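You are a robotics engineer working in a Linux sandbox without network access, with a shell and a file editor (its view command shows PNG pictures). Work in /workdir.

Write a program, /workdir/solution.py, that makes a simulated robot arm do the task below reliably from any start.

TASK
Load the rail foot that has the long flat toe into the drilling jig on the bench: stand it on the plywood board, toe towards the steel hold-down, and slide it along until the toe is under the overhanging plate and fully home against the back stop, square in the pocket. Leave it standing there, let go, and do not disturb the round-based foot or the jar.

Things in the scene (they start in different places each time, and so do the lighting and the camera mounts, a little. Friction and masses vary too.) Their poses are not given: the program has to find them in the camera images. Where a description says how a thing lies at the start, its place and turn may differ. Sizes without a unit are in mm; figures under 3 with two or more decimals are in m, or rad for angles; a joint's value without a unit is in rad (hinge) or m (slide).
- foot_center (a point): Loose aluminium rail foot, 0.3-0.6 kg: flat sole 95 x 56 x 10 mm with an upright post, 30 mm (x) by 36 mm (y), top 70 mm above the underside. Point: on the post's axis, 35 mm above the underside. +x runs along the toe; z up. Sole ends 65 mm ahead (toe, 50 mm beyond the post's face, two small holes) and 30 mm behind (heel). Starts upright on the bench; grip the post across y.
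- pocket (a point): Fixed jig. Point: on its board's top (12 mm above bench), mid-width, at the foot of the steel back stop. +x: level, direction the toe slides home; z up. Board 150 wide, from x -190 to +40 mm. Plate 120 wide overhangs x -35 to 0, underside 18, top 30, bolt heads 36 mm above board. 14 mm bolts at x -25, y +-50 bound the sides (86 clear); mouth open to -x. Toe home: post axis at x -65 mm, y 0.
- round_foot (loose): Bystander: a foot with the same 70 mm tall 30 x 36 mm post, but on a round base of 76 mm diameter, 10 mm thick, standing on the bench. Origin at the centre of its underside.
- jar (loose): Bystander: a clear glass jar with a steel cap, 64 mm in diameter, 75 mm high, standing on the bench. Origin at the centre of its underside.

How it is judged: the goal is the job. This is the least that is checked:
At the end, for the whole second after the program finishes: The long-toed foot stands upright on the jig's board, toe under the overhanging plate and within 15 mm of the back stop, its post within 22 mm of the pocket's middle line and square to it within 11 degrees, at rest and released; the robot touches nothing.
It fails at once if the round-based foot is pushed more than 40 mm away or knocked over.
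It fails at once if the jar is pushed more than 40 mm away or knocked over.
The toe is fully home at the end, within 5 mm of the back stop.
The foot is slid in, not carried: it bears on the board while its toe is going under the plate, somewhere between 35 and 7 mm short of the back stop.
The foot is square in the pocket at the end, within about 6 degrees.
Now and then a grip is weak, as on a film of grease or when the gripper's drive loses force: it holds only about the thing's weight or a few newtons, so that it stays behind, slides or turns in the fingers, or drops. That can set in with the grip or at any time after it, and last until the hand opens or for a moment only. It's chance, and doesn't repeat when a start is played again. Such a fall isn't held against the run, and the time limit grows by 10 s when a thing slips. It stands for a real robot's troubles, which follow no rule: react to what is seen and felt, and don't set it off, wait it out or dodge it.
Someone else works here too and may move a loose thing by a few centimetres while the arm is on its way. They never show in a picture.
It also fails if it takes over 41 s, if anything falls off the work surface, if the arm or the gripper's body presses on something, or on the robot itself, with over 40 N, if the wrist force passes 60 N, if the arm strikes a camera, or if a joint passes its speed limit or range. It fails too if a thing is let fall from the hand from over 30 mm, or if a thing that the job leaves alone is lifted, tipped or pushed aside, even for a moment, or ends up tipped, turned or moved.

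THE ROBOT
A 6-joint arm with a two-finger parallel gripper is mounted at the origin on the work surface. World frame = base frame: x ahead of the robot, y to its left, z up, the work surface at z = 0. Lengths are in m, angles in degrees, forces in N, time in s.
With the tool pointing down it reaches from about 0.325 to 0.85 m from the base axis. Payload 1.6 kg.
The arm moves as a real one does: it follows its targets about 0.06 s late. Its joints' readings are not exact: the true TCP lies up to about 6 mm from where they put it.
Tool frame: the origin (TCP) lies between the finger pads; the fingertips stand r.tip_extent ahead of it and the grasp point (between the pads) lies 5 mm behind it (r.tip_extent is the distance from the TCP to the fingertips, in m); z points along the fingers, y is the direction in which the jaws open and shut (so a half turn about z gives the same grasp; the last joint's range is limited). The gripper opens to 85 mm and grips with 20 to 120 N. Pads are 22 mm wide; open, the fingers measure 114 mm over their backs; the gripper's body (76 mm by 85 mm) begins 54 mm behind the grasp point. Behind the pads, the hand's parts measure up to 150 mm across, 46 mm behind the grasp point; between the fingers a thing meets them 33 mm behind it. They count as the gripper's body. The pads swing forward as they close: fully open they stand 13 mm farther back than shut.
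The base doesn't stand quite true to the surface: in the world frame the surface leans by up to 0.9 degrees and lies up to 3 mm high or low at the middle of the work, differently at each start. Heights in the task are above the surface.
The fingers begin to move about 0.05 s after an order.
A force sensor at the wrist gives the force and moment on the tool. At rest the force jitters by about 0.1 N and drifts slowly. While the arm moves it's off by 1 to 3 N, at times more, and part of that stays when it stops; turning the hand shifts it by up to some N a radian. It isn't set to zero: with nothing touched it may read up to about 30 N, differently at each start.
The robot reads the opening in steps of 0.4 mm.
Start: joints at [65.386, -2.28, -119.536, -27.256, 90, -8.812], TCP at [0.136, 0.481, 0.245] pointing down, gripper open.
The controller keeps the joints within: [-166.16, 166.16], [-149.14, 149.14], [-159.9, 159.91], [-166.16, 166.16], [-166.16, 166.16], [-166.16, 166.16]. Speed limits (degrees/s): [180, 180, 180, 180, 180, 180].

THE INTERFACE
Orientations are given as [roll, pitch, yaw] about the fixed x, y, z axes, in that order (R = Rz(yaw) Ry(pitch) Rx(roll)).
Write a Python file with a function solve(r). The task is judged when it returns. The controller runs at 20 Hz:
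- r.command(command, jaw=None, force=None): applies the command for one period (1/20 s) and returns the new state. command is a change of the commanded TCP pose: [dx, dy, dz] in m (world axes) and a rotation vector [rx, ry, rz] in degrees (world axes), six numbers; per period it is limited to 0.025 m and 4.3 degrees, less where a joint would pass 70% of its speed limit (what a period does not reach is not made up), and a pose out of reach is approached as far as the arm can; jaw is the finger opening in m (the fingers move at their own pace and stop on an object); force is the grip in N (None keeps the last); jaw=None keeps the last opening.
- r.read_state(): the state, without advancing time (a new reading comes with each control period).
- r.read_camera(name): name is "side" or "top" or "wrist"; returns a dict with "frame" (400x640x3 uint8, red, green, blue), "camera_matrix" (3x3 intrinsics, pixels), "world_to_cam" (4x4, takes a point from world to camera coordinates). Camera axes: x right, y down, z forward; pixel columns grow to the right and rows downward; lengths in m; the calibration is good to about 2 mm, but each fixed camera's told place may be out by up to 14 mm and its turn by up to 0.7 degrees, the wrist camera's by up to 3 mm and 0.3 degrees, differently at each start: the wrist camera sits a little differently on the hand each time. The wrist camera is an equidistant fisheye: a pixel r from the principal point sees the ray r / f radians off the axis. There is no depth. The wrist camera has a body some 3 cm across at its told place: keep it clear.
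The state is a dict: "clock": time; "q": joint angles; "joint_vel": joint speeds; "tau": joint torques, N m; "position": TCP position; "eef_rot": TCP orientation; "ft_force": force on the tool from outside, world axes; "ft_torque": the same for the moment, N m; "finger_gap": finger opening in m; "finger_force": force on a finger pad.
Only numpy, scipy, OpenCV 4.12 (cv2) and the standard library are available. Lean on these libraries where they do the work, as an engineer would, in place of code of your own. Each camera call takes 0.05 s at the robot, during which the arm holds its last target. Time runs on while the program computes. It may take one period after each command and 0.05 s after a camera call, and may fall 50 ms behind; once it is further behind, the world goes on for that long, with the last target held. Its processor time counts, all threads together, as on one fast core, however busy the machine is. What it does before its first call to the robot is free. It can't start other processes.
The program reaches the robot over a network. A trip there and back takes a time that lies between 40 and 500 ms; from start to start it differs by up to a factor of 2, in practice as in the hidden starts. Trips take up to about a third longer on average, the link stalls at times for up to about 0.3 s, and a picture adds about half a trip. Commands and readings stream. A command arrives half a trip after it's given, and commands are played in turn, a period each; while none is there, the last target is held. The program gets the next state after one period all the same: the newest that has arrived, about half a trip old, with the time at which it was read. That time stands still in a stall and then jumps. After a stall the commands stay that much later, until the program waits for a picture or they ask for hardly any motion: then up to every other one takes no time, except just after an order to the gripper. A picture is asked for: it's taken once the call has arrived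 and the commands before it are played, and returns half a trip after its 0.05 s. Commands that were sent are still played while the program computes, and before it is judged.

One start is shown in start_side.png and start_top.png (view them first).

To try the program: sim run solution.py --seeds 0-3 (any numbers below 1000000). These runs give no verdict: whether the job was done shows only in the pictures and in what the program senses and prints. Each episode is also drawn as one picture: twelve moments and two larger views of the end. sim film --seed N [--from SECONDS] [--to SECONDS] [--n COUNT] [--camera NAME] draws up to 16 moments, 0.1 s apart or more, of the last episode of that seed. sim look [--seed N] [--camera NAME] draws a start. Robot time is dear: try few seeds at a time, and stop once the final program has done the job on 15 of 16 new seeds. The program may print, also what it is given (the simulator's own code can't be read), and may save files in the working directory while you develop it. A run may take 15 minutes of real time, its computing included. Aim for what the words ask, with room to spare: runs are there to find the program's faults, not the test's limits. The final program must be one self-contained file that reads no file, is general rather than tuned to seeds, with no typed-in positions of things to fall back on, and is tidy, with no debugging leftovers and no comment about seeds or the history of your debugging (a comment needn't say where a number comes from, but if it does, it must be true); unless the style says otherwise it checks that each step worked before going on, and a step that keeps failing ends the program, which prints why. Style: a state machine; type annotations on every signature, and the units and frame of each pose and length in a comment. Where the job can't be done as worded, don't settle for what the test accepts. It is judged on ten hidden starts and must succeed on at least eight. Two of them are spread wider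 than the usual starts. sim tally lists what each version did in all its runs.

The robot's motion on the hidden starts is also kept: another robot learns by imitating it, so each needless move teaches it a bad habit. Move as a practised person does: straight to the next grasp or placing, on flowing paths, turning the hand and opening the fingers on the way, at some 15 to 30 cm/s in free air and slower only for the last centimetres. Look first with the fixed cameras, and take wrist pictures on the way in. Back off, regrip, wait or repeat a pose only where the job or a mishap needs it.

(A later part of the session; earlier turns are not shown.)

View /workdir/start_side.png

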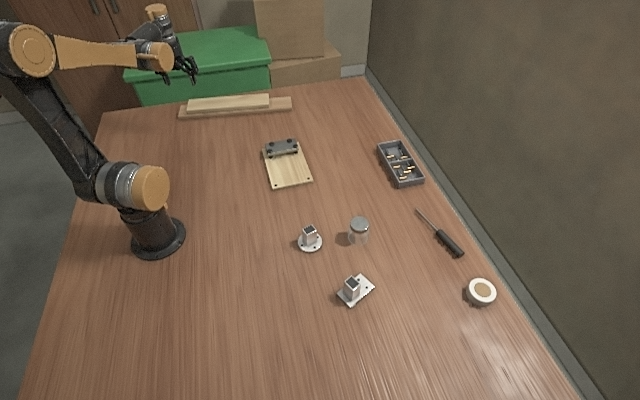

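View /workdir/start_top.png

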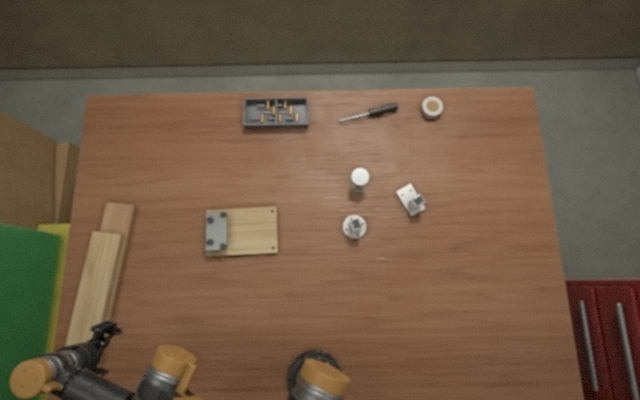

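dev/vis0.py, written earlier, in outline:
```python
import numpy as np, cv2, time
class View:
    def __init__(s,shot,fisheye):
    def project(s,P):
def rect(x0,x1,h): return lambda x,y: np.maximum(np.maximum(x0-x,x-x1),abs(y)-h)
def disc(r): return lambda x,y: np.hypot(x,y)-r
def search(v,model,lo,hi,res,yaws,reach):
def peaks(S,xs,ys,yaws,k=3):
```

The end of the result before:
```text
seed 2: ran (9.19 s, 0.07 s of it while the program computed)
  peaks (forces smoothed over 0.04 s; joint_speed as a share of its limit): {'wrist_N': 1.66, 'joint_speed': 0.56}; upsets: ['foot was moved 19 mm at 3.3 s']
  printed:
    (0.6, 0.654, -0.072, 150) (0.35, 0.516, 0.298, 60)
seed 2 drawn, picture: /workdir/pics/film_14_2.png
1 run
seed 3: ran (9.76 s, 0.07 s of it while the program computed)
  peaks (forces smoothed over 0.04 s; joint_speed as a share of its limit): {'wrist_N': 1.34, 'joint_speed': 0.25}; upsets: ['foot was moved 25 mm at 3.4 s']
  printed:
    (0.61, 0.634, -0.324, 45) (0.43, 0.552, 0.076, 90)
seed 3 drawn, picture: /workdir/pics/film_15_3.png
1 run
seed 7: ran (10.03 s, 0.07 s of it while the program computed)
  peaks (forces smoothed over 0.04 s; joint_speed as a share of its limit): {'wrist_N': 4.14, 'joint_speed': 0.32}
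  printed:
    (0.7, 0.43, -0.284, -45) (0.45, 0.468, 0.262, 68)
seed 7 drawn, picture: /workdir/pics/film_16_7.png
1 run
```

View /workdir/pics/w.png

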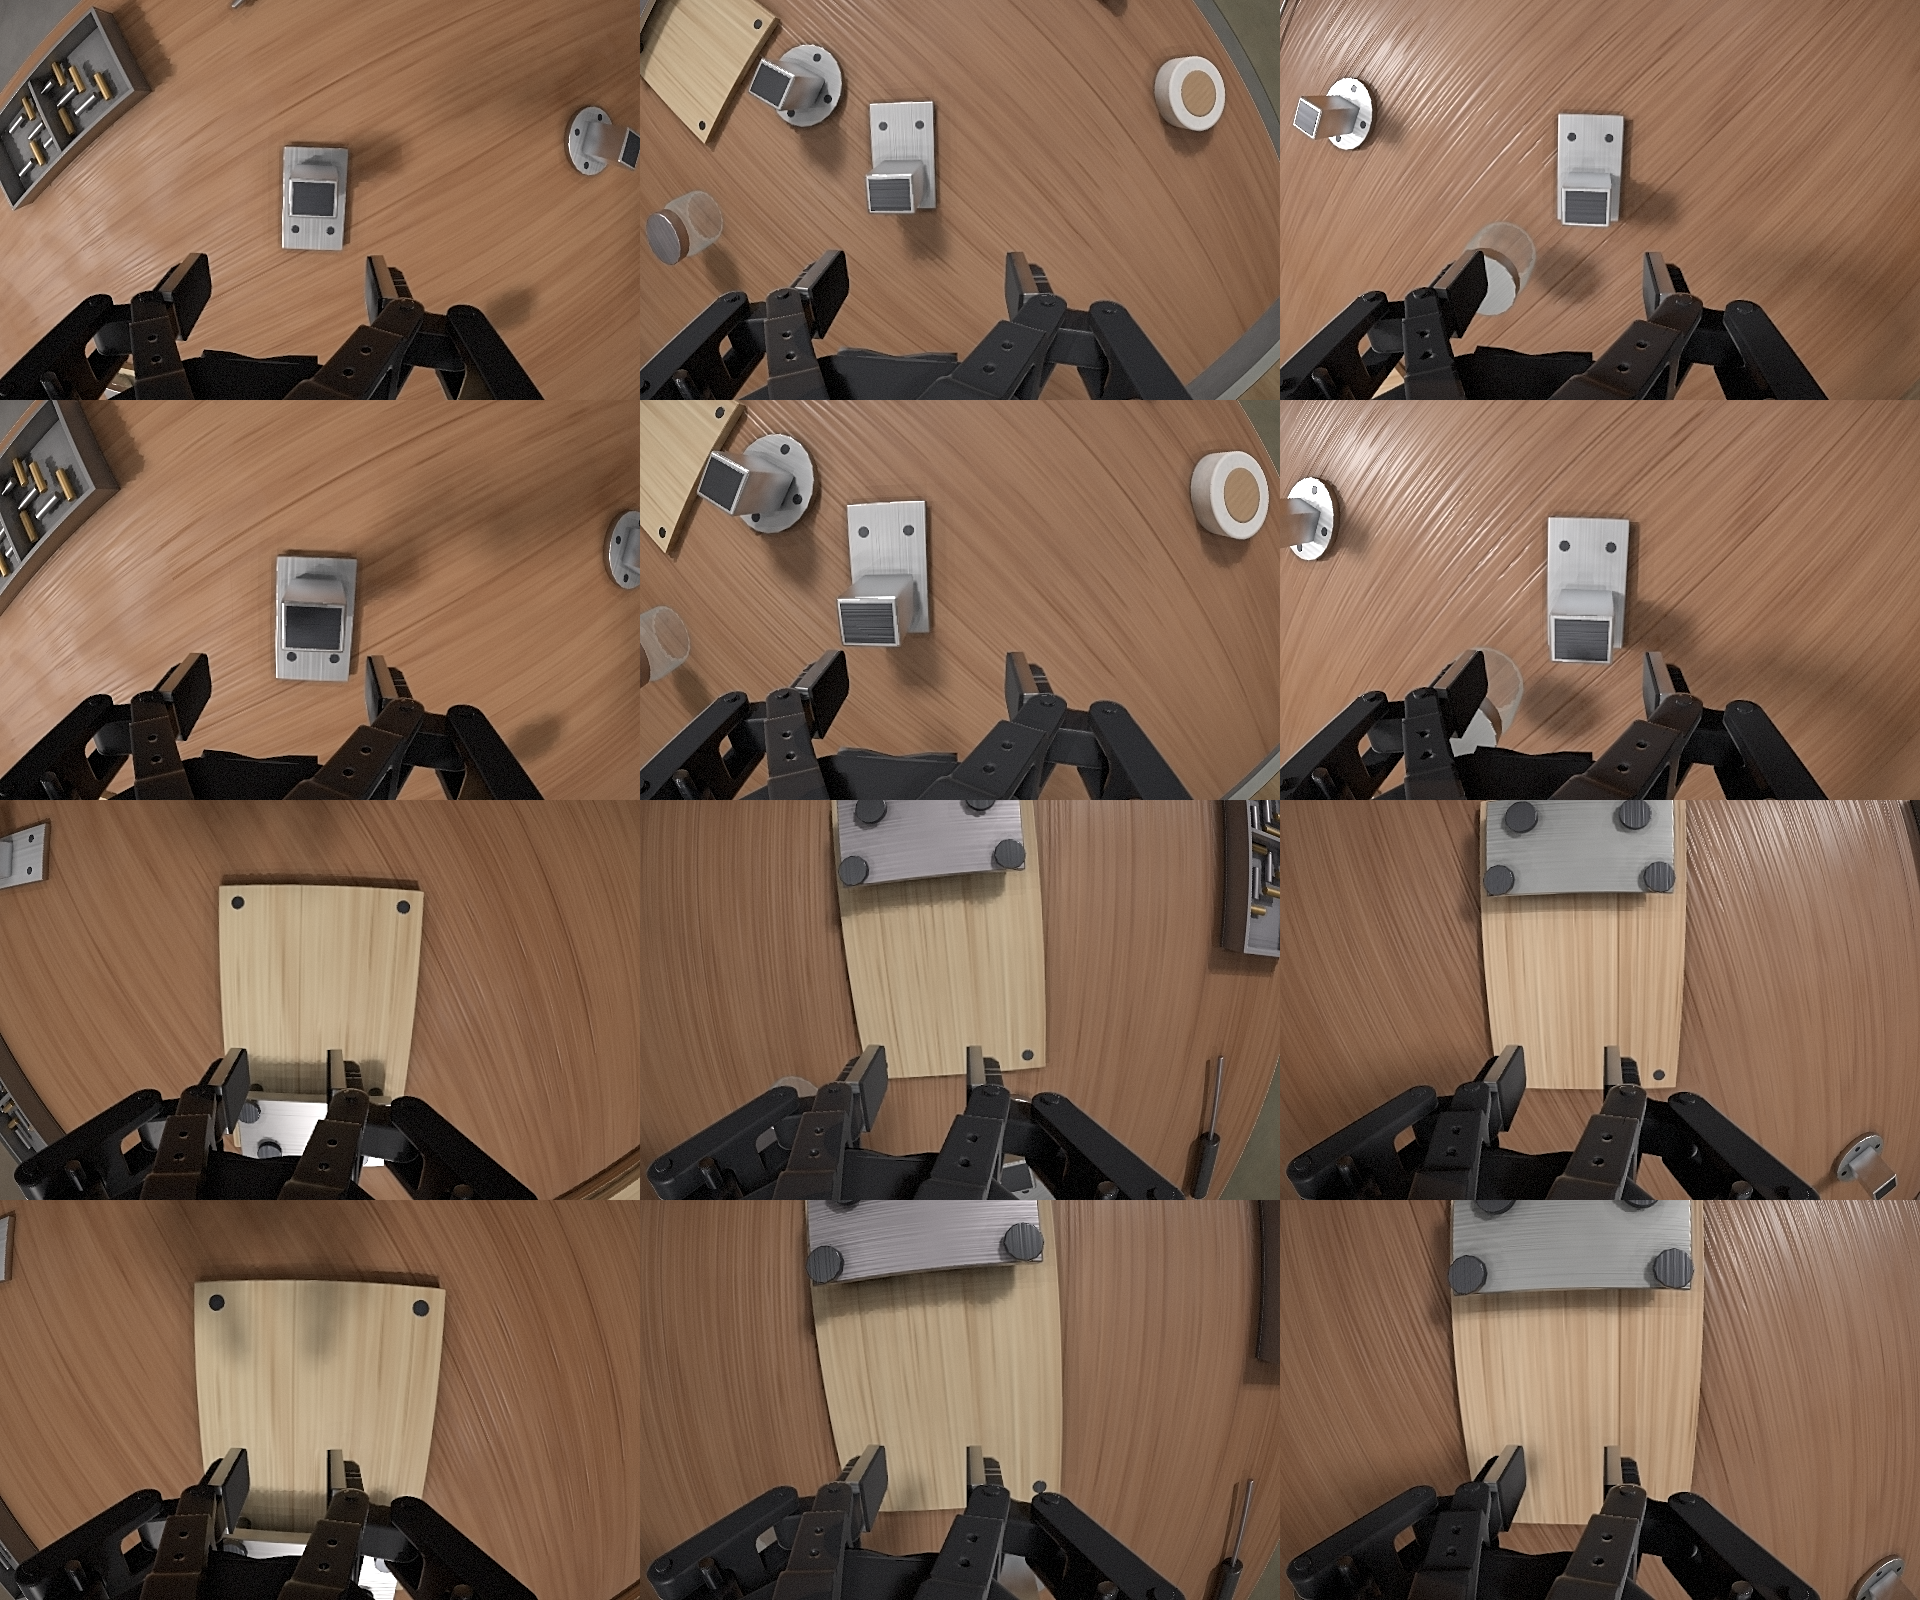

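```bash
cd /workdir; python3 - <<'EOF'
import pickle,cv2,numpy as np,sys
sys.path.insert(0,'dev')
from vis0 import *
from scipy.spatial.transform import Rotation as Rot
ims=[]
for k in (2,3,7):
    d=pickle.load(open(f'/workdir/data/w_{k}.pkl','rb'))
    v=View(d['shots'][1][1],True)
    sl=np.s_[90:290,(190 if k==3 else 240):(310 if k==3 else 360)]
    ims.append(np.vstack([cv2.resize(x[sl],None,fx=4,fy=4,interpolation=cv2.INTER_CUBIC) for x in (v.frame,np.dstack([v.f['grey']*255]*3).astype('u1'))]))
    for tag,sh,st in d['shots']:
        T=np.eye(4); T[:3,:3]=Rot.from_euler('xyz',st['eef_rot'],degrees=True).as_matrix(); T[:3,3]=st['position']
        C=np.linalg.inv(T)@np.linalg.inv(sh['world_to_cam']); print(tag,C[:3,3].round(4),Rot.from_matrix(C[:3,:3]).as_euler('xyz',degrees=True).round(2), sh['camera_matrix'][0],st['eef_rot'].round(2))
    for c,s in d['log'][48:85:2]:
        print(round(s['clock'],2),c.round(3),s['position'].round(4),round(s['eef_rot'][2],1),s['ft_force'].round(1),s['finger_gap'], np.hypot(*(s['position'][:2]-d['f'][1:3])).round(3))
cv2.imwrite('pics/z.png',np.hstack(ims)[...,::-1])
EOF
```

View /workdir/pics/z.png

```text
f17 [ 0.0708  0.0193 -0.1276] [-1.602e+01  7.000e-02  9.008e+01] [347.65210332   0.         324.74022713] [ 1.7991e+02 -3.0000e-02 -2.9950e+01]
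f11 [ 0.0704  0.0181 -0.1275] [-1.606e+01  3.000e-02  8.998e+01] [347.65210332   0.         324.74022713] [-1.7994e+02  1.0000e-02 -2.9960e+01]
j13 [ 0.0705  0.0183 -0.1275] [-1.602e+01  6.000e-02  9.001e+01] [347.65210332   0.         324.74022713] [-1.7999e+02 -1.0000e-02 -1.2015e+02]
j08 [ 0.0706  0.0183 -0.1276] [-1.602e+01  6.000e-02  9.003e+01] [347.65210332   0.         324.74022713] [-1.7997e+02  2.0000e-02 -1.2004e+02]
2.62 [0.498 0.094 0.192 1.314] [0.4744 0.1192 0.1968] 5.9 [-2.5 -1.7 -5.8] 0.070122 0.262
2.73 [ 0.517  0.074  0.19  -2.383] [0.495  0.0972 0.1939] 1.8 [-1.1 -0.9 -8.1] 0.070122 0.232
2.83 [ 0.534  0.055  0.187 -5.942] [0.5134 0.0776 0.1913] -2.0 [-5.  -2.9 -8.4] 0.070122 0.205
2.92 [ 0.551  0.037  0.185 -9.343] [0.5312 0.0587 0.1889] -5.5 [-3.2 -0.8 -6.6] 0.070122 0.179
3.02 [  0.567   0.02    0.182 -12.563] [0.547  0.0421 0.1868] -8.7 [-2.1 -3.1 -6.3] 0.070122 0.156
3.12 [ 5.820e-01  4.000e-03  1.800e-01 -1.558e+01] [0.5649 0.0234 0.1848] -12.2 [-2.4 -2.8 -6.1] 0.070122 0.131
3.23 [ 5.9600e-01 -1.0000e-02  1.7800e-01 -1.8373e+01] [0.58   0.0072 0.1826] -15.2 [-2.1 -4.  -6.7] 0.070122 0.108
3.32 [  0.609  -0.024   0.176 -20.919] [ 0.5929 -0.0065  0.1808] -17.8 [-1.6 -4.  -6.3] 0.070122 0.09
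3.42 [  0.62   -0.036   0.175 -23.197] [ 0.6069 -0.0214  0.1789] -20.6 [-3.7 -2.3 -5.8] 0.070122 0.069
3.52 [  0.63   -0.046   0.173 -25.184] [ 0.6184 -0.0337  0.1773] -22.9 [-2.  -1.8 -5.2] 0.070122 0.052
3.62 [  0.638  -0.055   0.172 -26.86 ] [ 0.6285 -0.0445  0.1759] -24.9 [-3.3 -3.9 -6.2] 0.070122 0.038
3.72 [  0.645  -0.062   0.171 -28.201] [ 0.6363 -0.053   0.1748] -26.5 [-2.8 -3.3 -5.3] 0.070122 0.026
3.83 [  0.65   -0.068   0.171 -29.186] [ 0.6442 -0.0613  0.1736] -28.1 [-3.  -2.  -5.7] 0.070122 0.015
3.92 [  0.653  -0.071   0.17  -29.793] [ 0.6491 -0.0669  0.1727] -29.1 [-2.7 -1.5 -5.8] 0.070122 0.007
4.02 [  0.654  -0.072   0.17  -30.   ] [ 0.6525 -0.0709  0.1721] -29.8 [-2.5 -2.  -6.7] 0.070122 0.002
4.12 [  0.654  -0.072   0.17  -30.   ] [ 0.6541 -0.072   0.1718] -30.0 [-3.1 -2.6 -6. ] 0.070122 0.0
4.38 [  0.654  -0.072   0.165 -30.   ] [ 0.6547 -0.0696  0.1716] -29.9 [-3.4 -2.3 -5.5] 0.070122 0.002
4.47 [  0.654  -0.072   0.152 -30.   ] [ 0.656  -0.0698  0.1684] -29.9 [-3.9 -1.4 -3.8] 0.070122 0.003
4.57 [  0.654  -0.072   0.136 -30.   ] [ 0.6558 -0.0696  0.1568] -29.9 [-2.  -1.4 -6.2] 0.070122 0.003
f17 [ 0.07    0.0185 -0.1276] [-1.603e+01  4.000e-02  9.005e+01] [347.65210332   0.         324.74022713] [ 1.7999e+02 -1.0000e-02  4.5130e+01]
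f11 [ 0.0705  0.0183 -0.1276] [-1.603e+01  2.000e-02  9.000e+01] [347.65210332   0.         324.74022713] [-180.      0.     45.09]
j13 [ 0.0696  0.0185 -0.1276] [-1.603e+01  4.000e-02  9.011e+01] [347.65210332   0.         324.74022713] [-179.99   -0.     90.06]
j08 [ 0.0704  0.0183 -0.1276] [-1.603e+01  3.000e-02  9.001e+01] [347.65210332   0.         324.74022713] [179.96   0.    90.08]
2.62 [ 0.397  0.059  0.205 58.876] [0.3803 0.0847 0.2087] 59.9 [ 4.5 -0.5 -2.6] 0.070122 0.481
2.72 [4.1300e-01 3.4000e-02 2.0200e-01 5.7959e+01] [0.3948 0.0612 0.2066] 59.0 [ 3.3  0.2 -0.8] 0.070122 0.453
2.82 [4.2800e-01 8.0000e-03 2.0000e-01 5.7047e+01] [0.4104 0.0359 0.2044] 58.1 [ 2.2  0.2 -0.1] 0.070122 0.424
2.92 [ 4.4400e-01 -1.7000e-02  1.9800e-01  5.6145e+01] [0.426  0.0109 0.2022] 57.2 [ 1.6 -0.3 -1.1] 0.070122 0.394
3.02 [ 4.5900e-01 -4.1000e-02  1.9600e-01  5.5254e+01] [ 0.4414 -0.014   0.2   ] 56.3 [ 1.7 -1.1  0.1] 0.070122 0.365
3.12 [ 0.474 -0.065  0.193 54.379] [ 0.4578 -0.0405  0.1977] 55.3 [-0.2  0.9 -1.3] 0.070122 0.334
3.23 [ 0.488 -0.089  0.191 53.523] [ 0.4728 -0.0646  0.1956] 54.4 [ 2.1 -1.6  0.2] 0.070122 0.305
3.32 [ 0.503 -0.112  0.189 52.689] [ 0.4862 -0.0862  0.1937] 53.6 [ 3.9 -2.1  0.7] 0.070122 0.28
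3.42 [ 0.516 -0.134  0.187 51.88 ] [ 0.5016 -0.1111  0.1915] 52.7 [0.6 0.2 1. ] 0.070122 0.251
3.52 [ 0.53  -0.156  0.185 51.1  ] [ 0.5144 -0.1316  0.1898] 52.0 [1.5 0.4 0.7] 0.070122 0.227
3.62 [ 0.543 -0.176  0.183 50.352] [ 0.5282 -0.1532  0.1884] 51.2 [ 2.7 -0.7  0.3] 0.070122 0.201
3.72 [ 0.555 -0.196  0.182 49.638] [ 0.541  -0.1738  0.1865] 50.5 [ 3.2 -1.3  0.8] 0.070122 0.177
3.82 [ 0.566 -0.215  0.18  48.963] [ 0.5532 -0.1935  0.1848] 49.8 [4.9 0.2 0.6] 0.070122 0.153
3.92 [ 0.577 -0.232  0.178 48.33 ] [ 0.5648 -0.2121  0.1831] 49.1 [3.8 0.6 1.8] 0.070122 0.132
4.02 [ 0.587 -0.248  0.177 47.741] [ 0.5757 -0.2296  0.1816] 48.5 [ 3.5 -2.2  0.4] 0.070122 0.111
4.12 [ 0.596 -0.263  0.175 47.201] [ 0.5858 -0.2458  0.1802] 47.9 [ 3.3 -1.1  0.2] 0.070122 0.092
4.22 [ 0.605 -0.277  0.174 46.712] [ 0.5959 -0.262   0.1787] 47.3 [ 4.2 -0.6 -0. ] 0.070122 0.073
4.32 [ 0.612 -0.289  0.173 46.277] [ 0.6035 -0.2743  0.1776] 46.9 [ 3.3 -1.   0.3] 0.070122 0.058
4.42 [ 0.619 -0.299  0.172 45.9  ] [ 0.611  -0.2864  0.1766] 46.4 [2.8 0.1 0.2] 0.070122 0.044
f17 [ 0.0705  0.0188 -0.1276] [-1.603e+01  4.000e-02  9.004e+01] [347.65210332   0.         324.74022713] [-1.7999e+02  1.0000e-02 -4.4890e+01]
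f11 [ 0.0705  0.0182 -0.1276] [-1.604e+01  4.000e-02  8.998e+01] [347.65210332   0.         324.74022713] [-1.7999e+02 -6.0000e-02 -4.4890e+01]
j13 [ 0.0705  0.0183 -0.1276] [-1.603e+01  5.000e-02  9.001e+01] [347.65210332   0.         324.74022713] [ 1.7999e+02 -1.0000e-02  6.8070e+01]
j08 [ 0.0704  0.0185 -0.1276] [-1.604e+01  3.000e-02  9.002e+01] [347.65210332   0.         324.74022713] [ 1.7998e+02 -2.0000e-02  6.8010e+01]
2.63 [ 0.323 -0.005  0.197 -1.406] [0.2984 0.0596 0.2057] 8.2 [ 0.6 -8.5  1.2] 0.070122 0.368
2.73 [ 0.333 -0.031  0.194 -5.53 ] [0.3081 0.0317 0.2018] 3.9 [ 3.9 -7.7 -0.4] 0.070122 0.338
2.83 [ 0.343 -0.057  0.192 -9.56 ] [0.3172 0.0072 0.1988] 0.0 [ 0.6 -7.8 -0.7] 0.070122 0.312
2.92 [  0.352  -0.082   0.189 -13.474] [ 0.3274 -0.0193  0.1964] -4.1 [-1.9 -7.   0.9] 0.070122 0.284
3.03 [  0.362  -0.106   0.187 -17.254] [ 0.3382 -0.0473  0.1938] -8.4 [ 0.3 -7.5  0.9] 0.070122 0.254
3.12 [  0.371  -0.129   0.185 -20.878] [ 0.3472 -0.0704  0.1916] -12.1 [ 1.  -9.2 -0.3] 0.070122 0.229
3.23 [  0.379  -0.151   0.183 -24.328] [ 0.3566 -0.0949  0.1893] -15.9 [-0.3 -8.   1. ] 0.070122 0.203
3.33 [  0.387  -0.172   0.181 -27.582] [ 0.3657 -0.1185  0.1871] -19.6 [-0.6 -7.5  0.8] 0.070122 0.178
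3.42 [  0.395  -0.192   0.179 -30.621] [ 0.3743 -0.141   0.1851] -23.1 [-1.3 -7.5  2.2] 0.070122 0.153
3.52 [  0.401  -0.21    0.177 -33.426] [ 0.3825 -0.1623  0.1831] -26.4 [ 0.  -7.6  1.7] 0.070122 0.131
3.63 [  0.408  -0.226   0.176 -35.975] [ 0.3909 -0.1839  0.1811] -29.8 [-1.5 -6.8 -0.8] 0.070122 0.107
3.73 [  0.413  -0.241   0.174 -38.249] [ 0.3974 -0.2008  0.1795] -32.4 [-1.1 -7.2  1.1] 0.070122 0.089
3.83 [  0.418  -0.253   0.173 -40.229] [ 0.4044 -0.2192  0.1778] -35.2 [-1.3 -8.5  1.1] 0.070122 0.07
3.92 [  0.422  -0.264   0.172 -41.893] [ 0.4098 -0.2331  0.1765] -37.4 [ -2.4 -10.4   1.1] 0.070122 0.055
4.03 [  0.426  -0.273   0.171 -43.222] [ 0.4149 -0.2465  0.1753] -39.5 [-0.1 -7.8 -0.6] 0.070122 0.04
4.12 [  0.428  -0.279   0.17  -44.197] [ 0.4196 -0.2581  0.1744] -41.3 [ -2.3 -10.5  -0.1] 0.070122 0.028
4.22 [  0.429  -0.283   0.17  -44.796] [ 0.4235 -0.2678  0.1737] -42.7 [-1.2 -8.7  0.5] 0.070122 0.017
4.33 [  0.43   -0.284   0.17  -45.   ] [ 0.4265 -0.275   0.1731] -43.8 [-1.5 -8.   0.8] 0.070122 0.01
4.42 [  0.43   -0.284   0.17  -45.   ] [ 0.4285 -0.2798  0.1727] -44.5 [-0.2 -8.7  0.9] 0.070122 0.004
```

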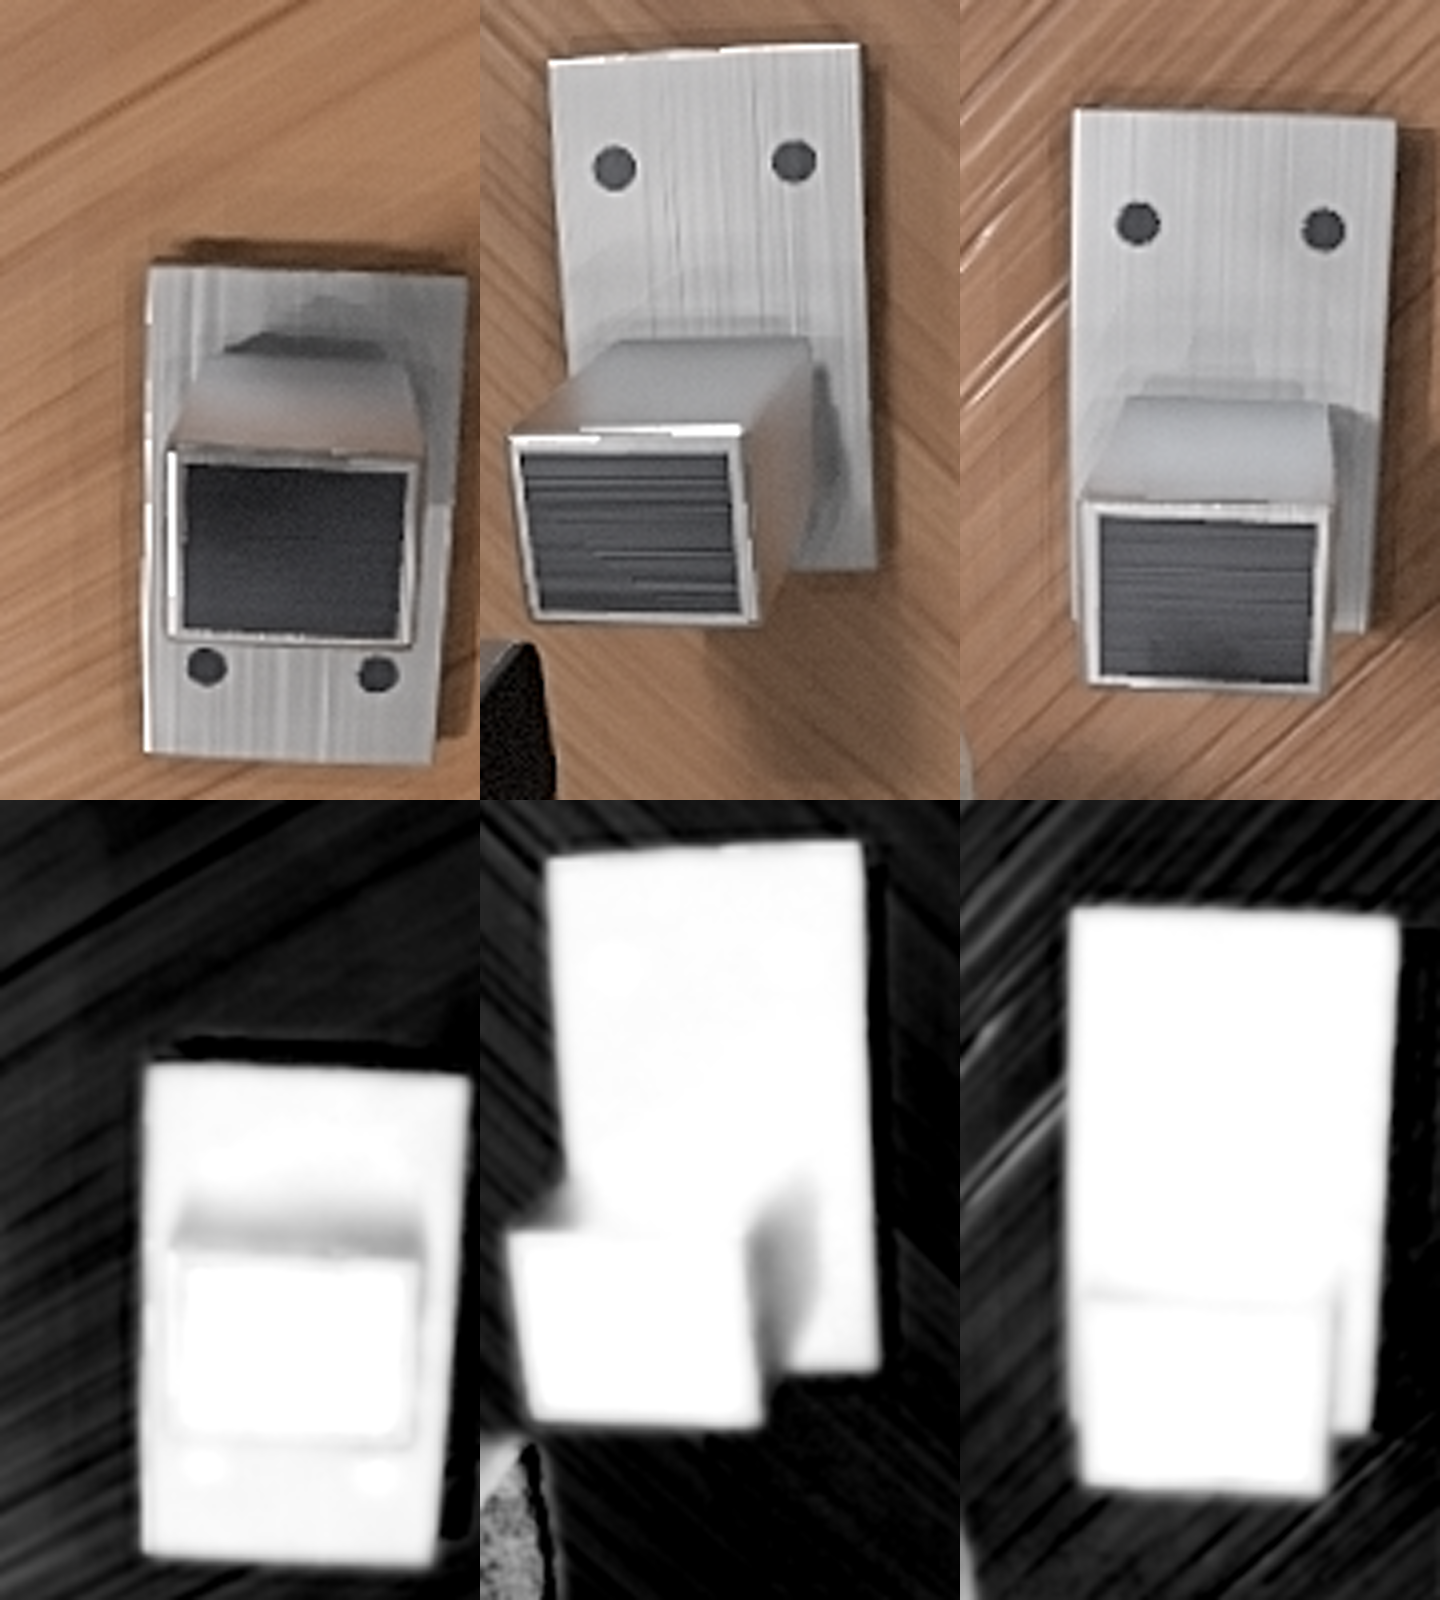

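```bash
cd /workdir; python3 - <<'EOF'
import pickle,cv2,numpy as np,sys
np.set_printoptions(suppress=True,linewidth=200)
for k in (2,3):
    d=pickle.load(open(f'/workdir/data/w_{k}.pkl','rb'))
    for c,s in d['log'][:6]+d['log'][72:200]:
        print(round(s['clock'],2),(c*[1e3,1e3,1e3,1]).round(1),((s['position']-c[:3])*1e3).round(1),round(s['eef_rot'][2]-c[3],1),s['ft_force'].round(1),round(s['finger_gap'],4),s['q'].round(1) if k==2 else '')
    break
EOF
```

```text
0.23 [135.8 479.6 243.6  74.1] [-0.3  0.3  0. ] 0.1 [-0.2 -1.6 -6.2] 0.0856 [  65.4   -2.3 -119.7  -27.1   90.    -8.8]
0.28 [136.6 478.8 243.5  74. ] [-1.   1.1  0.2] 0.2 [-0.2 -1.7 -6.3] 0.0856 [  65.4   -2.3 -119.7  -27.1   90.    -8.8]
0.33 [137.9 477.4 243.3  73.7] [-2.3  2.4  0.6] 0.5 [-0.4 -1.6 -6.6] 0.0811 [  65.4   -2.3 -119.7  -27.1   90.    -8.8]
0.38 [139.6 475.6 243.   73.4] [-4.   4.2  1.3] 0.8 [-0.8 -1.5 -6.8] 0.0743 [  65.3   -2.4 -119.7  -27.1   90.1   -8.8]
0.42 [141.8 473.2 242.7  72.9] [-4.9  5.5  1.8] 0.9 [-1.1 -1.6 -7. ] 0.0701 [  65.1   -2.5 -119.8  -27.2   90.1   -8.7]
0.47 [144.5 470.3 242.4  72.4] [-6.1  6.9  2.1] 1.2 [ 0.2 -1.  -7.1] 0.0701 [  64.9   -2.7 -120.   -27.2   90.1   -8.7]
3.83 [649.9 -67.7 170.6 -29.2] [-5.8  6.4  3. ] 1.1 [-3.  -2.  -5.7] 0.0701 [-12.2  25.1 -99.4 -34.6  90.   15.8]
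3.88 [651.7 -69.6 170.3 -29.5] [-4.6  5.1  2.8] 0.9 [-3.3 -1.5 -5.1] 0.0701 [-12.5  25.6 -98.8 -34.4  90.   16.2]
3.92 [653.  -70.9 170.1 -29.8] [-3.9  4.1  2.6] 0.7 [-2.7 -1.5 -5.8] 0.0701 [-12.6  25.9 -98.3 -34.3  90.   16.5]
3.98 [653.7 -71.7 170.  -29.9] [-2.5  1.9  2.3] 0.4 [-2.8 -1.8 -6.2] 0.0701 [-12.8  26.3 -97.8 -34.1  89.8  16.8]
4.02 [654. -72. 170. -30.] [-1.5  1.1  2.1] 0.2 [-2.5 -2.  -6.7] 0.0701 [-12.8  26.5 -97.5 -34.1  89.8  16.9]
4.08 [654. -72. 170. -30.] [-0.3  0.2  1.9] 0.0 [-2.3 -2.6 -6.6] 0.0701 [-12.9  26.7 -97.3 -34.   89.8  17.1]
4.12 [654. -72. 170. -30.] [0.1 0.  1.8] -0.0 [-3.1 -2.6 -6. ] 0.0701 [-12.9  26.8 -97.2 -34.   89.8  17.1]
4.32 [654.  -72.  168.6 -30. ] [0.7 2.6 3.1] 0.1 [-2.4 -0.4 -5.9] 0.0701 [-12.8  26.8 -97.1 -33.9  90.1  17.1]
4.38 [654.  -72.  164.8 -30. ] [0.7 2.4 6.8] 0.1 [-3.4 -2.3 -5.5] 0.0701 [-12.8  26.8 -97.1 -33.9  90.1  17.1]
4.42 [654. -72. 159. -30.] [ 1.1  2.3 11.6] 0.1 [-3.7 -2.2 -6. ] 0.0701 [-12.8  26.9 -97.1 -34.1  90.1  17.1]
4.47 [654. -72. 152. -30.] [ 2.   2.2 16.4] 0.1 [-3.9 -1.4 -3.8] 0.0701 [-12.8  27.2 -97.3 -34.7  90.1  17.1]
4.52 [654.  -72.  144.1 -30. ] [ 2.1  2.2 19.9] 0.1 [-4.4 -1.9 -3.6] 0.0701 [-12.8  27.6 -97.5 -35.4  90.1  17.1]
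4.57 [654.  -72.  135.9 -30. ] [ 1.8  2.4 20.8] 0.1 [-2.  -1.4 -6.2] 0.0701 [-12.8  28.3 -97.9 -36.3  90.1  17.1]
4.62 [654. -72. 128. -30.] [ 1.6  2.5 19.3] 0.1 [-3.4 -3.3 -4.8] 0.0701 [-12.8  29.1 -98.4 -37.6  90.1  17.1]
4.67 [654. -72. 121. -30.] [ 1.5  2.5 18.1] 0.1 [-3.1 -2.  -4.9] 0.0701 [-12.8  29.9 -98.8 -38.8  90.1  17.1]
4.72 [654.  -72.  115.2 -30. ] [ 1.3  2.5 17. ] 0.1 [-2.3 -3.2 -4.7] 0.0701 [-12.8  30.6 -99.1 -39.7  90.1  17.1]
4.78 [654.  -72.  111.4 -30. ] [ 1.2  2.5 12.2] 0.1 [-2.  -2.2 -7.1] 0.0701 [-12.8  31.5 -99.5 -40.9  90.1  17.1]
4.82 [654. -72. 110. -30.] [1.  2.6 8.4] 0.1 [-2.1 -1.  -7.1] 0.0701 [-12.8  32.  -99.7 -41.6  90.1  17.1]
4.87 [654. -72. 110. -30.] [0.8 2.6 3.9] 0.1 [-2.8 -2.  -7.1] 0.0701 [-12.8  32.5 -99.9 -42.2  90.1  17.1]
4.92 [654. -72. 110. -30.] [0.7 2.4 1.5] 0.1 [-3.5 -2.4 -7.2] 0.0701 [ -12.8   32.7 -100.   -42.6   90.1   17.1]
5.12 [653.5 -71.4 110.  -30.2] [1.4 1.  1.6] 0.2 [-3.  -2.4 -6.3] 0.0701 [ -12.8   32.7 -100.   -42.7   90.    17.1]
5.16 [652.2 -69.5 110.2 -30.8] [ 2.7 -1.   1.4] 0.8 [-3.1 -2.6 -6. ] 0.0701 [ -12.8   32.7 -100.   -42.7   90.    17.2]
5.22 [649.9 -66.4 110.4 -31.9] [ 4.3 -3.9  0.6] 1.6 [-2.2 -2.5 -7.1] 0.0652 [ -12.8   32.7 -100.1  -42.8   90.    17.4]
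5.27 [646.9 -62.2 110.7 -33.3] [ 5.7 -7.7 -0.3] 2.3 [-2.2 -2.2 -6.2] 0.0581 [ -12.8   32.6 -100.4  -42.9   90.    18.1]
5.32 [643.2 -57.  111.1 -35. ] [  7.1 -12.3  -0.6] 3.0 [-3.4 -7.6 -7.5] 0.0509 [ -12.7   32.3 -100.9  -43.1   89.8   19.2]
5.37 [638.7 -50.9 111.6 -37. ] [  8.8 -14.8  -0.8] 3.8 [-2.9 -1.9 -7.4] 0.0434 [ -12.5   31.9 -101.5  -43.3   89.8   20.8]
5.42 [633.7 -43.9 112.1 -39.4] [ 10.3 -16.8  -0.9] 4.4 [-4.1 -1.4 -6.4] 0.0366 [ -12.1   31.4 -102.3  -43.6   89.8   22.8]
5.46 [628.  -36.1 112.7 -42. ] [ 12.5 -19.8  -1.1] 5.4 [-3.7 -3.3 -6.5] 0.0362 [ -11.8   30.9 -103.1  -43.9   89.8   24.8]
5.51 [621.9 -27.6 113.3 -44.8] [ 13.9 -21.6  -1.2] 6.1 [-5.6 -2.3 -6.4] 0.0358 [ -11.3   30.2 -104.2  -44.3   89.8   27.5]
5.56 [615.2 -18.4 114.  -47.8] [ 15.2 -23.3  -1.3] 6.6 [-5.2 -0.9 -5.9] 0.0358 [ -10.7   29.5 -105.3  -44.7   89.8   30.5]
5.62 [608.2  -8.7 114.7 -51.1] [ 15.3 -23.3  -1.3] 6.7 [-3.2 -2.  -5.7] 0.0358 [  -9.9   28.5 -106.8  -45.2   89.8   34.5]
5.67 [600.8   1.6 115.4 -54.5] [ 16.3 -24.4  -1.3] 7.1 [-2.5 -2.8 -8.2] 0.0358 [  -9.2   27.7 -108.1  -45.7   89.8   38.3]
5.71 [593.1  12.2 116.2 -58. ] [ 18.3 -27.1  -1.5] 7.9 [-0.7 -2.3 -6.2] 0.0358 [  -8.5   26.9 -109.3  -46.1   89.8   41.6]
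5.76 [585.2  23.2 117.  -61.7] [ 19.  -28.   -1.5] 8.3 [-1.5 -3.9 -5.4] 0.0358 [  -7.7   26.  -110.7  -46.5   89.8   45.8]
5.82 [577.1  34.4 117.9 -65.4] [ 18.4 -26.9  -1.4] 7.9 [-2.7 -1.7 -8. ] 0.0358 [  -6.6   24.8 -112.3  -47.1   89.8   50.9]
5.86 [568.8  45.9 118.7 -69.2] [ 20.1 -29.2  -1.5] 8.7 [-4.5 -4.8 -5.9] 0.0358 [  -5.8   24.  -113.5  -47.4   89.8   54.8]
5.92 [560.4  57.4 119.6 -73.1] [ 19.2 -27.6  -1.4] 8.2 [-4.  -4.5 -5.9] 0.0358 [  -4.6   22.9 -115.1  -47.9   89.8   60.3]
5.97 [552.1  69.  120.4 -76.9] [ 19.4 -27.5  -1.4] 8.3 [-5.7 -0.  -6.4] 0.0358 [  -3.5   21.9 -116.5  -48.3   89.8   65.2]
6.01 [543.7  80.5 121.3 -80.8] [ 20.8 -29.1  -1.5] 8.9 [-4.4 -2.3 -7.4] 0.0358 [  -2.5   21.1 -117.6  -48.6   89.8   69.3]
6.07 [535.4  92.  122.1 -84.6] [ 19.3 -26.2  -1.3] 8.3 [-6.3 -0.6 -4.3] 0.0358 [  -1.1   20.  -119.1  -49.    89.8   75.2]
6.12 [527.3 103.2 123.  -88.3] [ 19.1 -25.4  -1.2] 8.2 [-3.9 -1.1 -6.8] 0.0358 [   0.1   19.1 -120.3  -49.2   90.    80.2]
6.17 [519.4 114.2 123.8 -92. ] [ 18.8 -24.8  -1.2] 8.1 [-4.  -0.3 -5.2] 0.0358 [   1.4   18.2 -121.4  -49.5   90.    85.2]
6.22 [511.7 124.8 124.6 -95.5] [ 18.3 -24.1  -1.1] 7.9 [-3.7 -0.6 -6.7] 0.0358 [   2.6   17.3 -122.5  -49.7   90.    90.2]
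6.27 [504.3 135.1 125.3 -98.9] [ 17.8 -23.3  -1. ] 7.6 [-3.7 -3.7 -6. ] 0.0358 [   3.8   16.5 -123.4  -49.9   90.    95.1]
6.32 [ 497.3  144.8  126.  -102.2] [ 17.1 -22.3  -0.9] 7.3 [-4.4  0.5 -5.7] 0.0358 [   5.1   15.8 -124.3  -50.    90.    99.9]
6.36 [ 490.6  154.   126.7 -105.2] [ 17.5 -22.8  -0.9] 7.5 [-5.   2.5 -6.2] 0.0358 [   6.1   15.2 -125.   -50.1   90.   103.8]
6.42 [ 484.5  162.5  127.3 -108. ] [ 15.3 -19.8  -0.7] 6.5 [-4.2 -0.6 -6.7] 0.0358 [   7.5   14.5 -125.8  -50.2   90.   109. ]
6.47 [ 478.8  170.3  127.9 -110.6] [ 14.2 -18.2  -0.5] 6.0 [-2.2  2.1 -5.1] 0.0358 [   8.6   13.9 -126.5  -50.2   90.   113.2]
6.51 [ 473.8  177.3  128.4 -113. ] [ 14.  -18.   -0.5] 5.9 [-3.  -0.1 -5.8] 0.0358 [   9.5   13.4 -126.9  -50.3   90.   116.6]
6.57 [ 469.3  183.4  128.9 -115. ] [ 11.7 -14.7  -0.3] 4.8 [-1.5  0.4 -7.1] 0.0358 [  10.7   12.9 -127.5  -50.3   90.   120.9]
6.62 [ 465.6  188.6  129.3 -116.7] [ 10.2 -12.7  -0.1] 4.2 [-4.  -1.8 -7.5] 0.0358 [  11.6   12.5 -127.9  -50.3   90.   124.2]
6.67 [ 462.6  192.8  129.6 -118.1] [  8.7 -10.5   0.1] 3.5 [-4.9 -0.4 -7.7] 0.0358 [  12.4   12.2 -128.2  -50.3   90.   127.1]
6.71 [ 460.3  195.9  129.8 -119.2] [ 7.6 -8.9  0.2] 3.0 [-1.8  1.4 -7.5] 0.0358 [  13.    11.9 -128.4  -50.3   90.   129.2]
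6.77 [ 459.   197.8  130.  -119.8] [ 5.2 -5.6  0.5] 1.8 [-1.9  1.7 -6.4] 0.0358 [  13.7   11.7 -128.7  -50.3   90.   131.7]
6.81 [ 458.5  198.4  130.  -120. ] [ 3.6 -3.3  0.7] 1.1 [-1.6  1.7 -5.1] 0.0358 [  14.1   11.5 -128.8  -50.3   90.   133. ]
6.87 [ 458.5  198.4  130.  -120. ] [ 1.7 -0.6  1. ] 0.2 [-3.1  1.1 -5.3] 0.0358 [  14.5   11.4 -128.9  -50.3   90.   134.2]
6.92 [ 458.5  198.4  130.  -120. ] [1.  0.4 1.1] -0.1 [-3.5  0.5 -5.6] 0.0358 [  14.6   11.4 -129.   -50.3   90.   134.7]
7.12 [ 458.5  198.4  128.8 -120. ] [0.9 0.8 2.7] -0.1 [-3.   0.3 -6.2] 0.0358 [  14.6   11.3 -129.   -50.3   90.   134.8]
7.17 [ 458.5  198.4  125.6 -120. ] [0.8 0.8 5.9] -0.1 [-2.8  0.4 -6.1] 0.0358 [  14.7   11.3 -129.   -50.3   90.   134.8]
7.22 [ 458.5  198.4  120.9 -120. ] [ 0.9  1.  10.5] -0.1 [-3.3  0.5 -5.3] 0.0358 [  14.7   11.4 -129.   -50.5   90.   134.8]
7.28 [ 458.5  198.4  115.  -120. ] [ 1.3  1.2 13.8] -0.1 [-3.  -0.7 -3.9] 0.0358 [  14.7   11.8 -129.2  -51.2   90.   134.8]
7.33 [ 458.5  198.4  108.4 -120. ] [ 1.2  1.2 15.8] -0.1 [-4.3  0.3 -5.6] 0.0358 [  14.7   12.5 -129.4  -52.2   90.   134.8]
7.38 [ 458.5  198.4  101.6 -120. ] [ 1.   1.2 16.7] -0.1 [-3.9  0.7 -4.9] 0.0358 [  14.7   13.5 -129.7  -53.3   90.   134.8]
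7.42 [ 458.5  198.4   95.  -120. ] [ 0.9  1.2 16.7] -0.1 [-3.8 -1.3 -6.3] 0.0358 [  14.7   14.5 -130.   -54.7   90.   134.8]
7.47 [ 458.5  198.4   89.1 -120. ] [ 0.8  1.1 15.7] -0.1 [-2.7 -0.6 -5.8] 0.0358 [  14.7   15.7 -130.3  -56.1   90.   134.8]
7.53 [ 458.5  198.4   84.4 -120. ] [ 0.7  1.1 13.7] -0.1 [-2.2  0.8 -5.6] 0.0358 [  14.7   16.8 -130.6  -57.4   90.   134.8]
7.57 [ 458.5  198.4   81.2 -120. ] [ 0.6  1.1 11.8] -0.1 [-2.4  0.2 -5.8] 0.0358 [  14.7   17.7 -130.8  -58.5   90.   134.8]
7.62 [ 458.5  198.4   80.  -120. ] [0.4 1.  7.8] -0.1 [-2.8 -0.3 -5.7] 0.0358 [  14.7   18.6 -130.9  -59.5   90.   134.8]
7.67 [ 458.5  198.4   80.  -120. ] [0.3 1.  3.6] -0.1 [-2.8  0.  -6.6] 0.0358 [  14.7   19.3 -131.1  -60.3   90.   134.8]
7.72 [ 458.5  198.4   80.  -120. ] [0.3 0.9 2.2] -0.1 [-3.3  0.2 -7.3] 0.0358 [  14.7   19.5 -131.1  -60.6   90.   134.8]
```

```bash
cd /workdir; cat > dev/meas.py <<'EOF'
import pickle,cv2,numpy as np,sys
sys.path.insert(0,'dev')
from vis0 import *
from scipy.spatial.transform import Rotation as Rot
from scipy.optimize import least_squares
from scipy.ndimage import gaussian_filter1d as g1
def edges(x0,x1,h,z,step):
    P=[];N=[]
    for x in np.arange(x0+step/2,x1,step):
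        for s in(-1,1): P.append((x,s*h,z));N.append((0,s,0))
    for y in np.arange(-h+step/2,h,step):
        for x,s in((x0,-1),(x1,1)): P.append((x,y,z));N.append((s,0,0))
    return np.array(P),np.array(N,float)
def tf(p,P): return Rot.from_euler('z',p[3]).apply(P)+p[:3]
def fit(v,p,P,N,f):
    for R in(20,10,5,3,3):
        uv=v.project(tf(p,P)); t=v.project(tf(p,P+1e-3*np.cross([0,0,1],N)))-uv; n=t[:,::-1]*[1,-1]; n/=np.linalg.norm(n,axis=1)[:,None]
        n*=np.sign(((v.project(tf(p,P+1e-3*N))-uv)*n).sum(1))[:,None]
        ts=np.arange(-R,R+.1,.25); m=(uv[:,None]+n[:,None]*ts[:,None]).astype('f4')
        c=np.maximum(-g1(cv2.remap(v.f[f],m,None,1),5,axis=1,order=1),0)
        e=np.linalg.norm(g1(cv2.remap(v.frame.astype('f4'),m,None,1),2.5,axis=1,order=1),axis=2)
        k=(c*e).argmax(1); w=(c.max(1)>.008)&(uv[:,1]<245)&(uv[:,1]>4); q=uv+n*ts[k][:,None]
        o=least_squares(lambda p:((v.project(tf(p,P))-q)*n).sum(1)[w],p,loss='cauchy',f_scale=max(R/8,.4),x_scale=[.01,.01,.01,.1]); p=o.x
    print(p.round(4),np.mean(abs(o.fun)<1).round(2),np.median(abs(o.fun)).round(2)); return p
def ortho(v,p,z,x0,x1,h,res):
    X,Y=np.meshgrid(np.arange(x1,x0,-res),np.arange(h,-h,-res),indexing='ij')
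    uv=v.project(tf(p,np.dstack([X,Y,X*0+z]).reshape(-1,3))).reshape(*X.shape,2).astype('f4')
    return cv2.remap(v.frame,uv,None,cv2.INTER_CUBIC)
def blobs(o,x1,h,res,amin,amax):
    g=o[...,1]; n,l,st,c=cv2.connectedComponentsWithStats((g<np.percentile(g,70)*.68).astype('u1'))
    for s,cc in zip(st,c):
        if amin<s[4]*res*res*1e6<amax: print('    blob x,y',round((x1-cc[1]*res)*1e3,1),round((h-cc[0]*res)*1e3,1),'size',(s[[3,2]]*res*1e3).round(1))
A=[];B=[]
for k in (2,3,7):
    d=pickle.load(open(f'data/w_{k}.pkl','rb'))
    for i in(0,1):
        v=View(d['shots'][i][1],True); f=d['f']; yaws=np.radians(f[3]+np.arange(-30,31,5))
        c=np.array(f[1:3]); pk=peaks(*search(v,FOOT,c-.06,c+.06,.003,yaws,.085),yaws,1)[0]; print(k,pk)
        p=fit(v,np.array([pk[1],pk[2],0,np.radians(pk[3])]),*edges(-.03,.065,.028,.01,.004),'grey')
        o=ortho(v,p,.01,-.04,.07,.035,.00025); blobs(o,.07,.035,.00025,20,80)
        o2=ortho(v,p,.07,-.025,.025,.035,.00025); blobs(o2,.025,.035,.00025,400,1100); A.append(np.vstack([o,o2]))
    for i in(2,3):
        v=View(d['shots'][i][1],True); j=d['j']; yaws=np.radians(j[3]+np.arange(-10,11,2.5))
        c=np.array(j[1:3]); pk=peaks(*search(v,JIG,c-.04,c+.04,.003,yaws,.225),yaws,1)[0]; print(k,j,pk)
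        p=fit(v,np.array([pk[1],pk[2],0,np.radians(pk[3])]),*edges(-.19,.04,.075,.012,.006),'ply')
        o=ortho(v,p,.012,-.2,-.1,.084,.0006); blobs(o,-.1,.084,.0006,30,120)
        o2=ortho(v,p,.048,-.06,.05,.084,.0006); blobs(o2,.05,.084,.0006,100,400); B.append(np.vstack([o2,o]))
A=np.hstack(A);B=np.hstack(B); w=min(A.shape[1],B.shape[1])
cv2.imwrite('pics/z.png',np.vstack([A[:,:w],B[:,:w]])[...,::-1])
EOF
python3 dev/meas.py
```

View /workdir/pics/z.png

```text
2 (1.09, 0.654, -0.084, 145)
[ 0.6524 -0.0815 -0.0072  2.5724] 1.0 0.24
    blob x,y 67.1 -12.6 size [ 5. 24.]
    blob x,y 45.3 16.3 size [8.2 7. ]
    blob x,y 45.3 -15.8 size [7.5 6.8]
    blob x,y -0.8 0.7 size [24.2 29.8]
2 (1.1, 0.654, -0.084, 145)
[ 0.6524 -0.0814 -0.0086  2.5754] 0.96 0.01
    blob x,y 45.8 -16.2 size [8.  7.5]
    blob x,y 46.0 16.1 size [7.5 7.5]
    blob x,y 7.7 14.3 size [27.2 31.5]
    blob x,y -0.4 -29.6 size [17.2  3.8]
    blob x,y -9.6 20.6 size [13.5  5.8]
    blob x,y -0.6 0.5 size [24.8 30.2]
2 (0.35, 0.516, 0.298, 60) (0.42, 0.503, 0.291, 58)
[ 0.5031  0.2938 -0.0037  1.0129] 0.88 0.24
    blob x,y -175.2 60.0 size [10.2 10.2]
    blob x,y -175.0 -60.3 size [10.2  9.6]
    blob x,y -54.0 27.6 size [13.2 14.4]
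2 (0.35, 0.516, 0.298, 60) (0.43, 0.503, 0.291, 58)
[ 0.5034  0.2944 -0.0039  1.0148] 0.88 0.25
    blob x,y -175.7 60.0 size [10.2 10.2]
    blob x,y -175.7 -60.3 size [10.2 10.8]
3 (0.86, 0.616, -0.291, 45)
[ 0.6138 -0.2912 -0.009   0.7939] 0.97 0.07
    blob x,y 44.8 -15.9 size [7.2 7.5]
    blob x,y 44.7 16.4 size [7.  7.5]
3 (0.81, 0.616, -0.291, 45)
[ 0.6139 -0.2914 -0.0089  0.7958] 1.0 0.09
    blob x,y 44.8 16.4 size [7.8 7.8]
    blob x,y 44.8 -16.0 size [7.2 7.8]
    blob x,y -3.0 -0.5 size [23.5 30.2]
3 (0.43, 0.552, 0.076, 90) (0.62, 0.545, 0.087, 95)
[ 5.5330e-01 -3.6000e-03 -1.6000e-03  1.6539e+00] 1.0 0.22
3 (0.43, 0.552, 0.076, 90) (0.59, 0.548, 0.087, 95)
[ 0.541   0.1488 -0.0035  1.6545] 0.83 0.19
7 (0.91, 0.424, -0.284, -45)
[ 0.4244 -0.2826 -0.0089 -0.8236] 1.0 0.04
    blob x,y 45.1 -16.3 size [7.5 7.2]
    blob x,y 45.1 15.9 size [7.2 7.8]
7 (0.82, 0.424, -0.284, -45)
[ 0.4245 -0.2827 -0.0089 -0.8249] 1.0 0.04
    blob x,y 45.1 16.0 size [7.5 7.5]
    blob x,y 45.1 -16.2 size [7.8 7.5]
7 (0.45, 0.468, 0.262, 68) (0.53, 0.467, 0.261, 68)
[0.503  0.3501 0.0064 1.1909] 0.8 0.24
    blob x,y -115.7 -79.2 size [35.4 10.8]
    blob x,y -106.7 -81.3 size [16.8  7.8]
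7 (0.45, 0.468, 0.262, 68) (0.4, 0.467, 0.261, 68)
[0.5084 0.3613 0.0177 1.1875] nan nan
    blob x,y -101.0 42.4 size [ 3.  17.4]
numpy/_core/fromnumeric.py:3860: RuntimeWarning: Mean of empty slice.
  return _methods._mean(a, axis=axis, dtype=dtype,
numpy/_core/_methods.py:144: RuntimeWarning: invalid value encountered in scalar divide
  ret = ret.dtype.type(ret / rcount)
```

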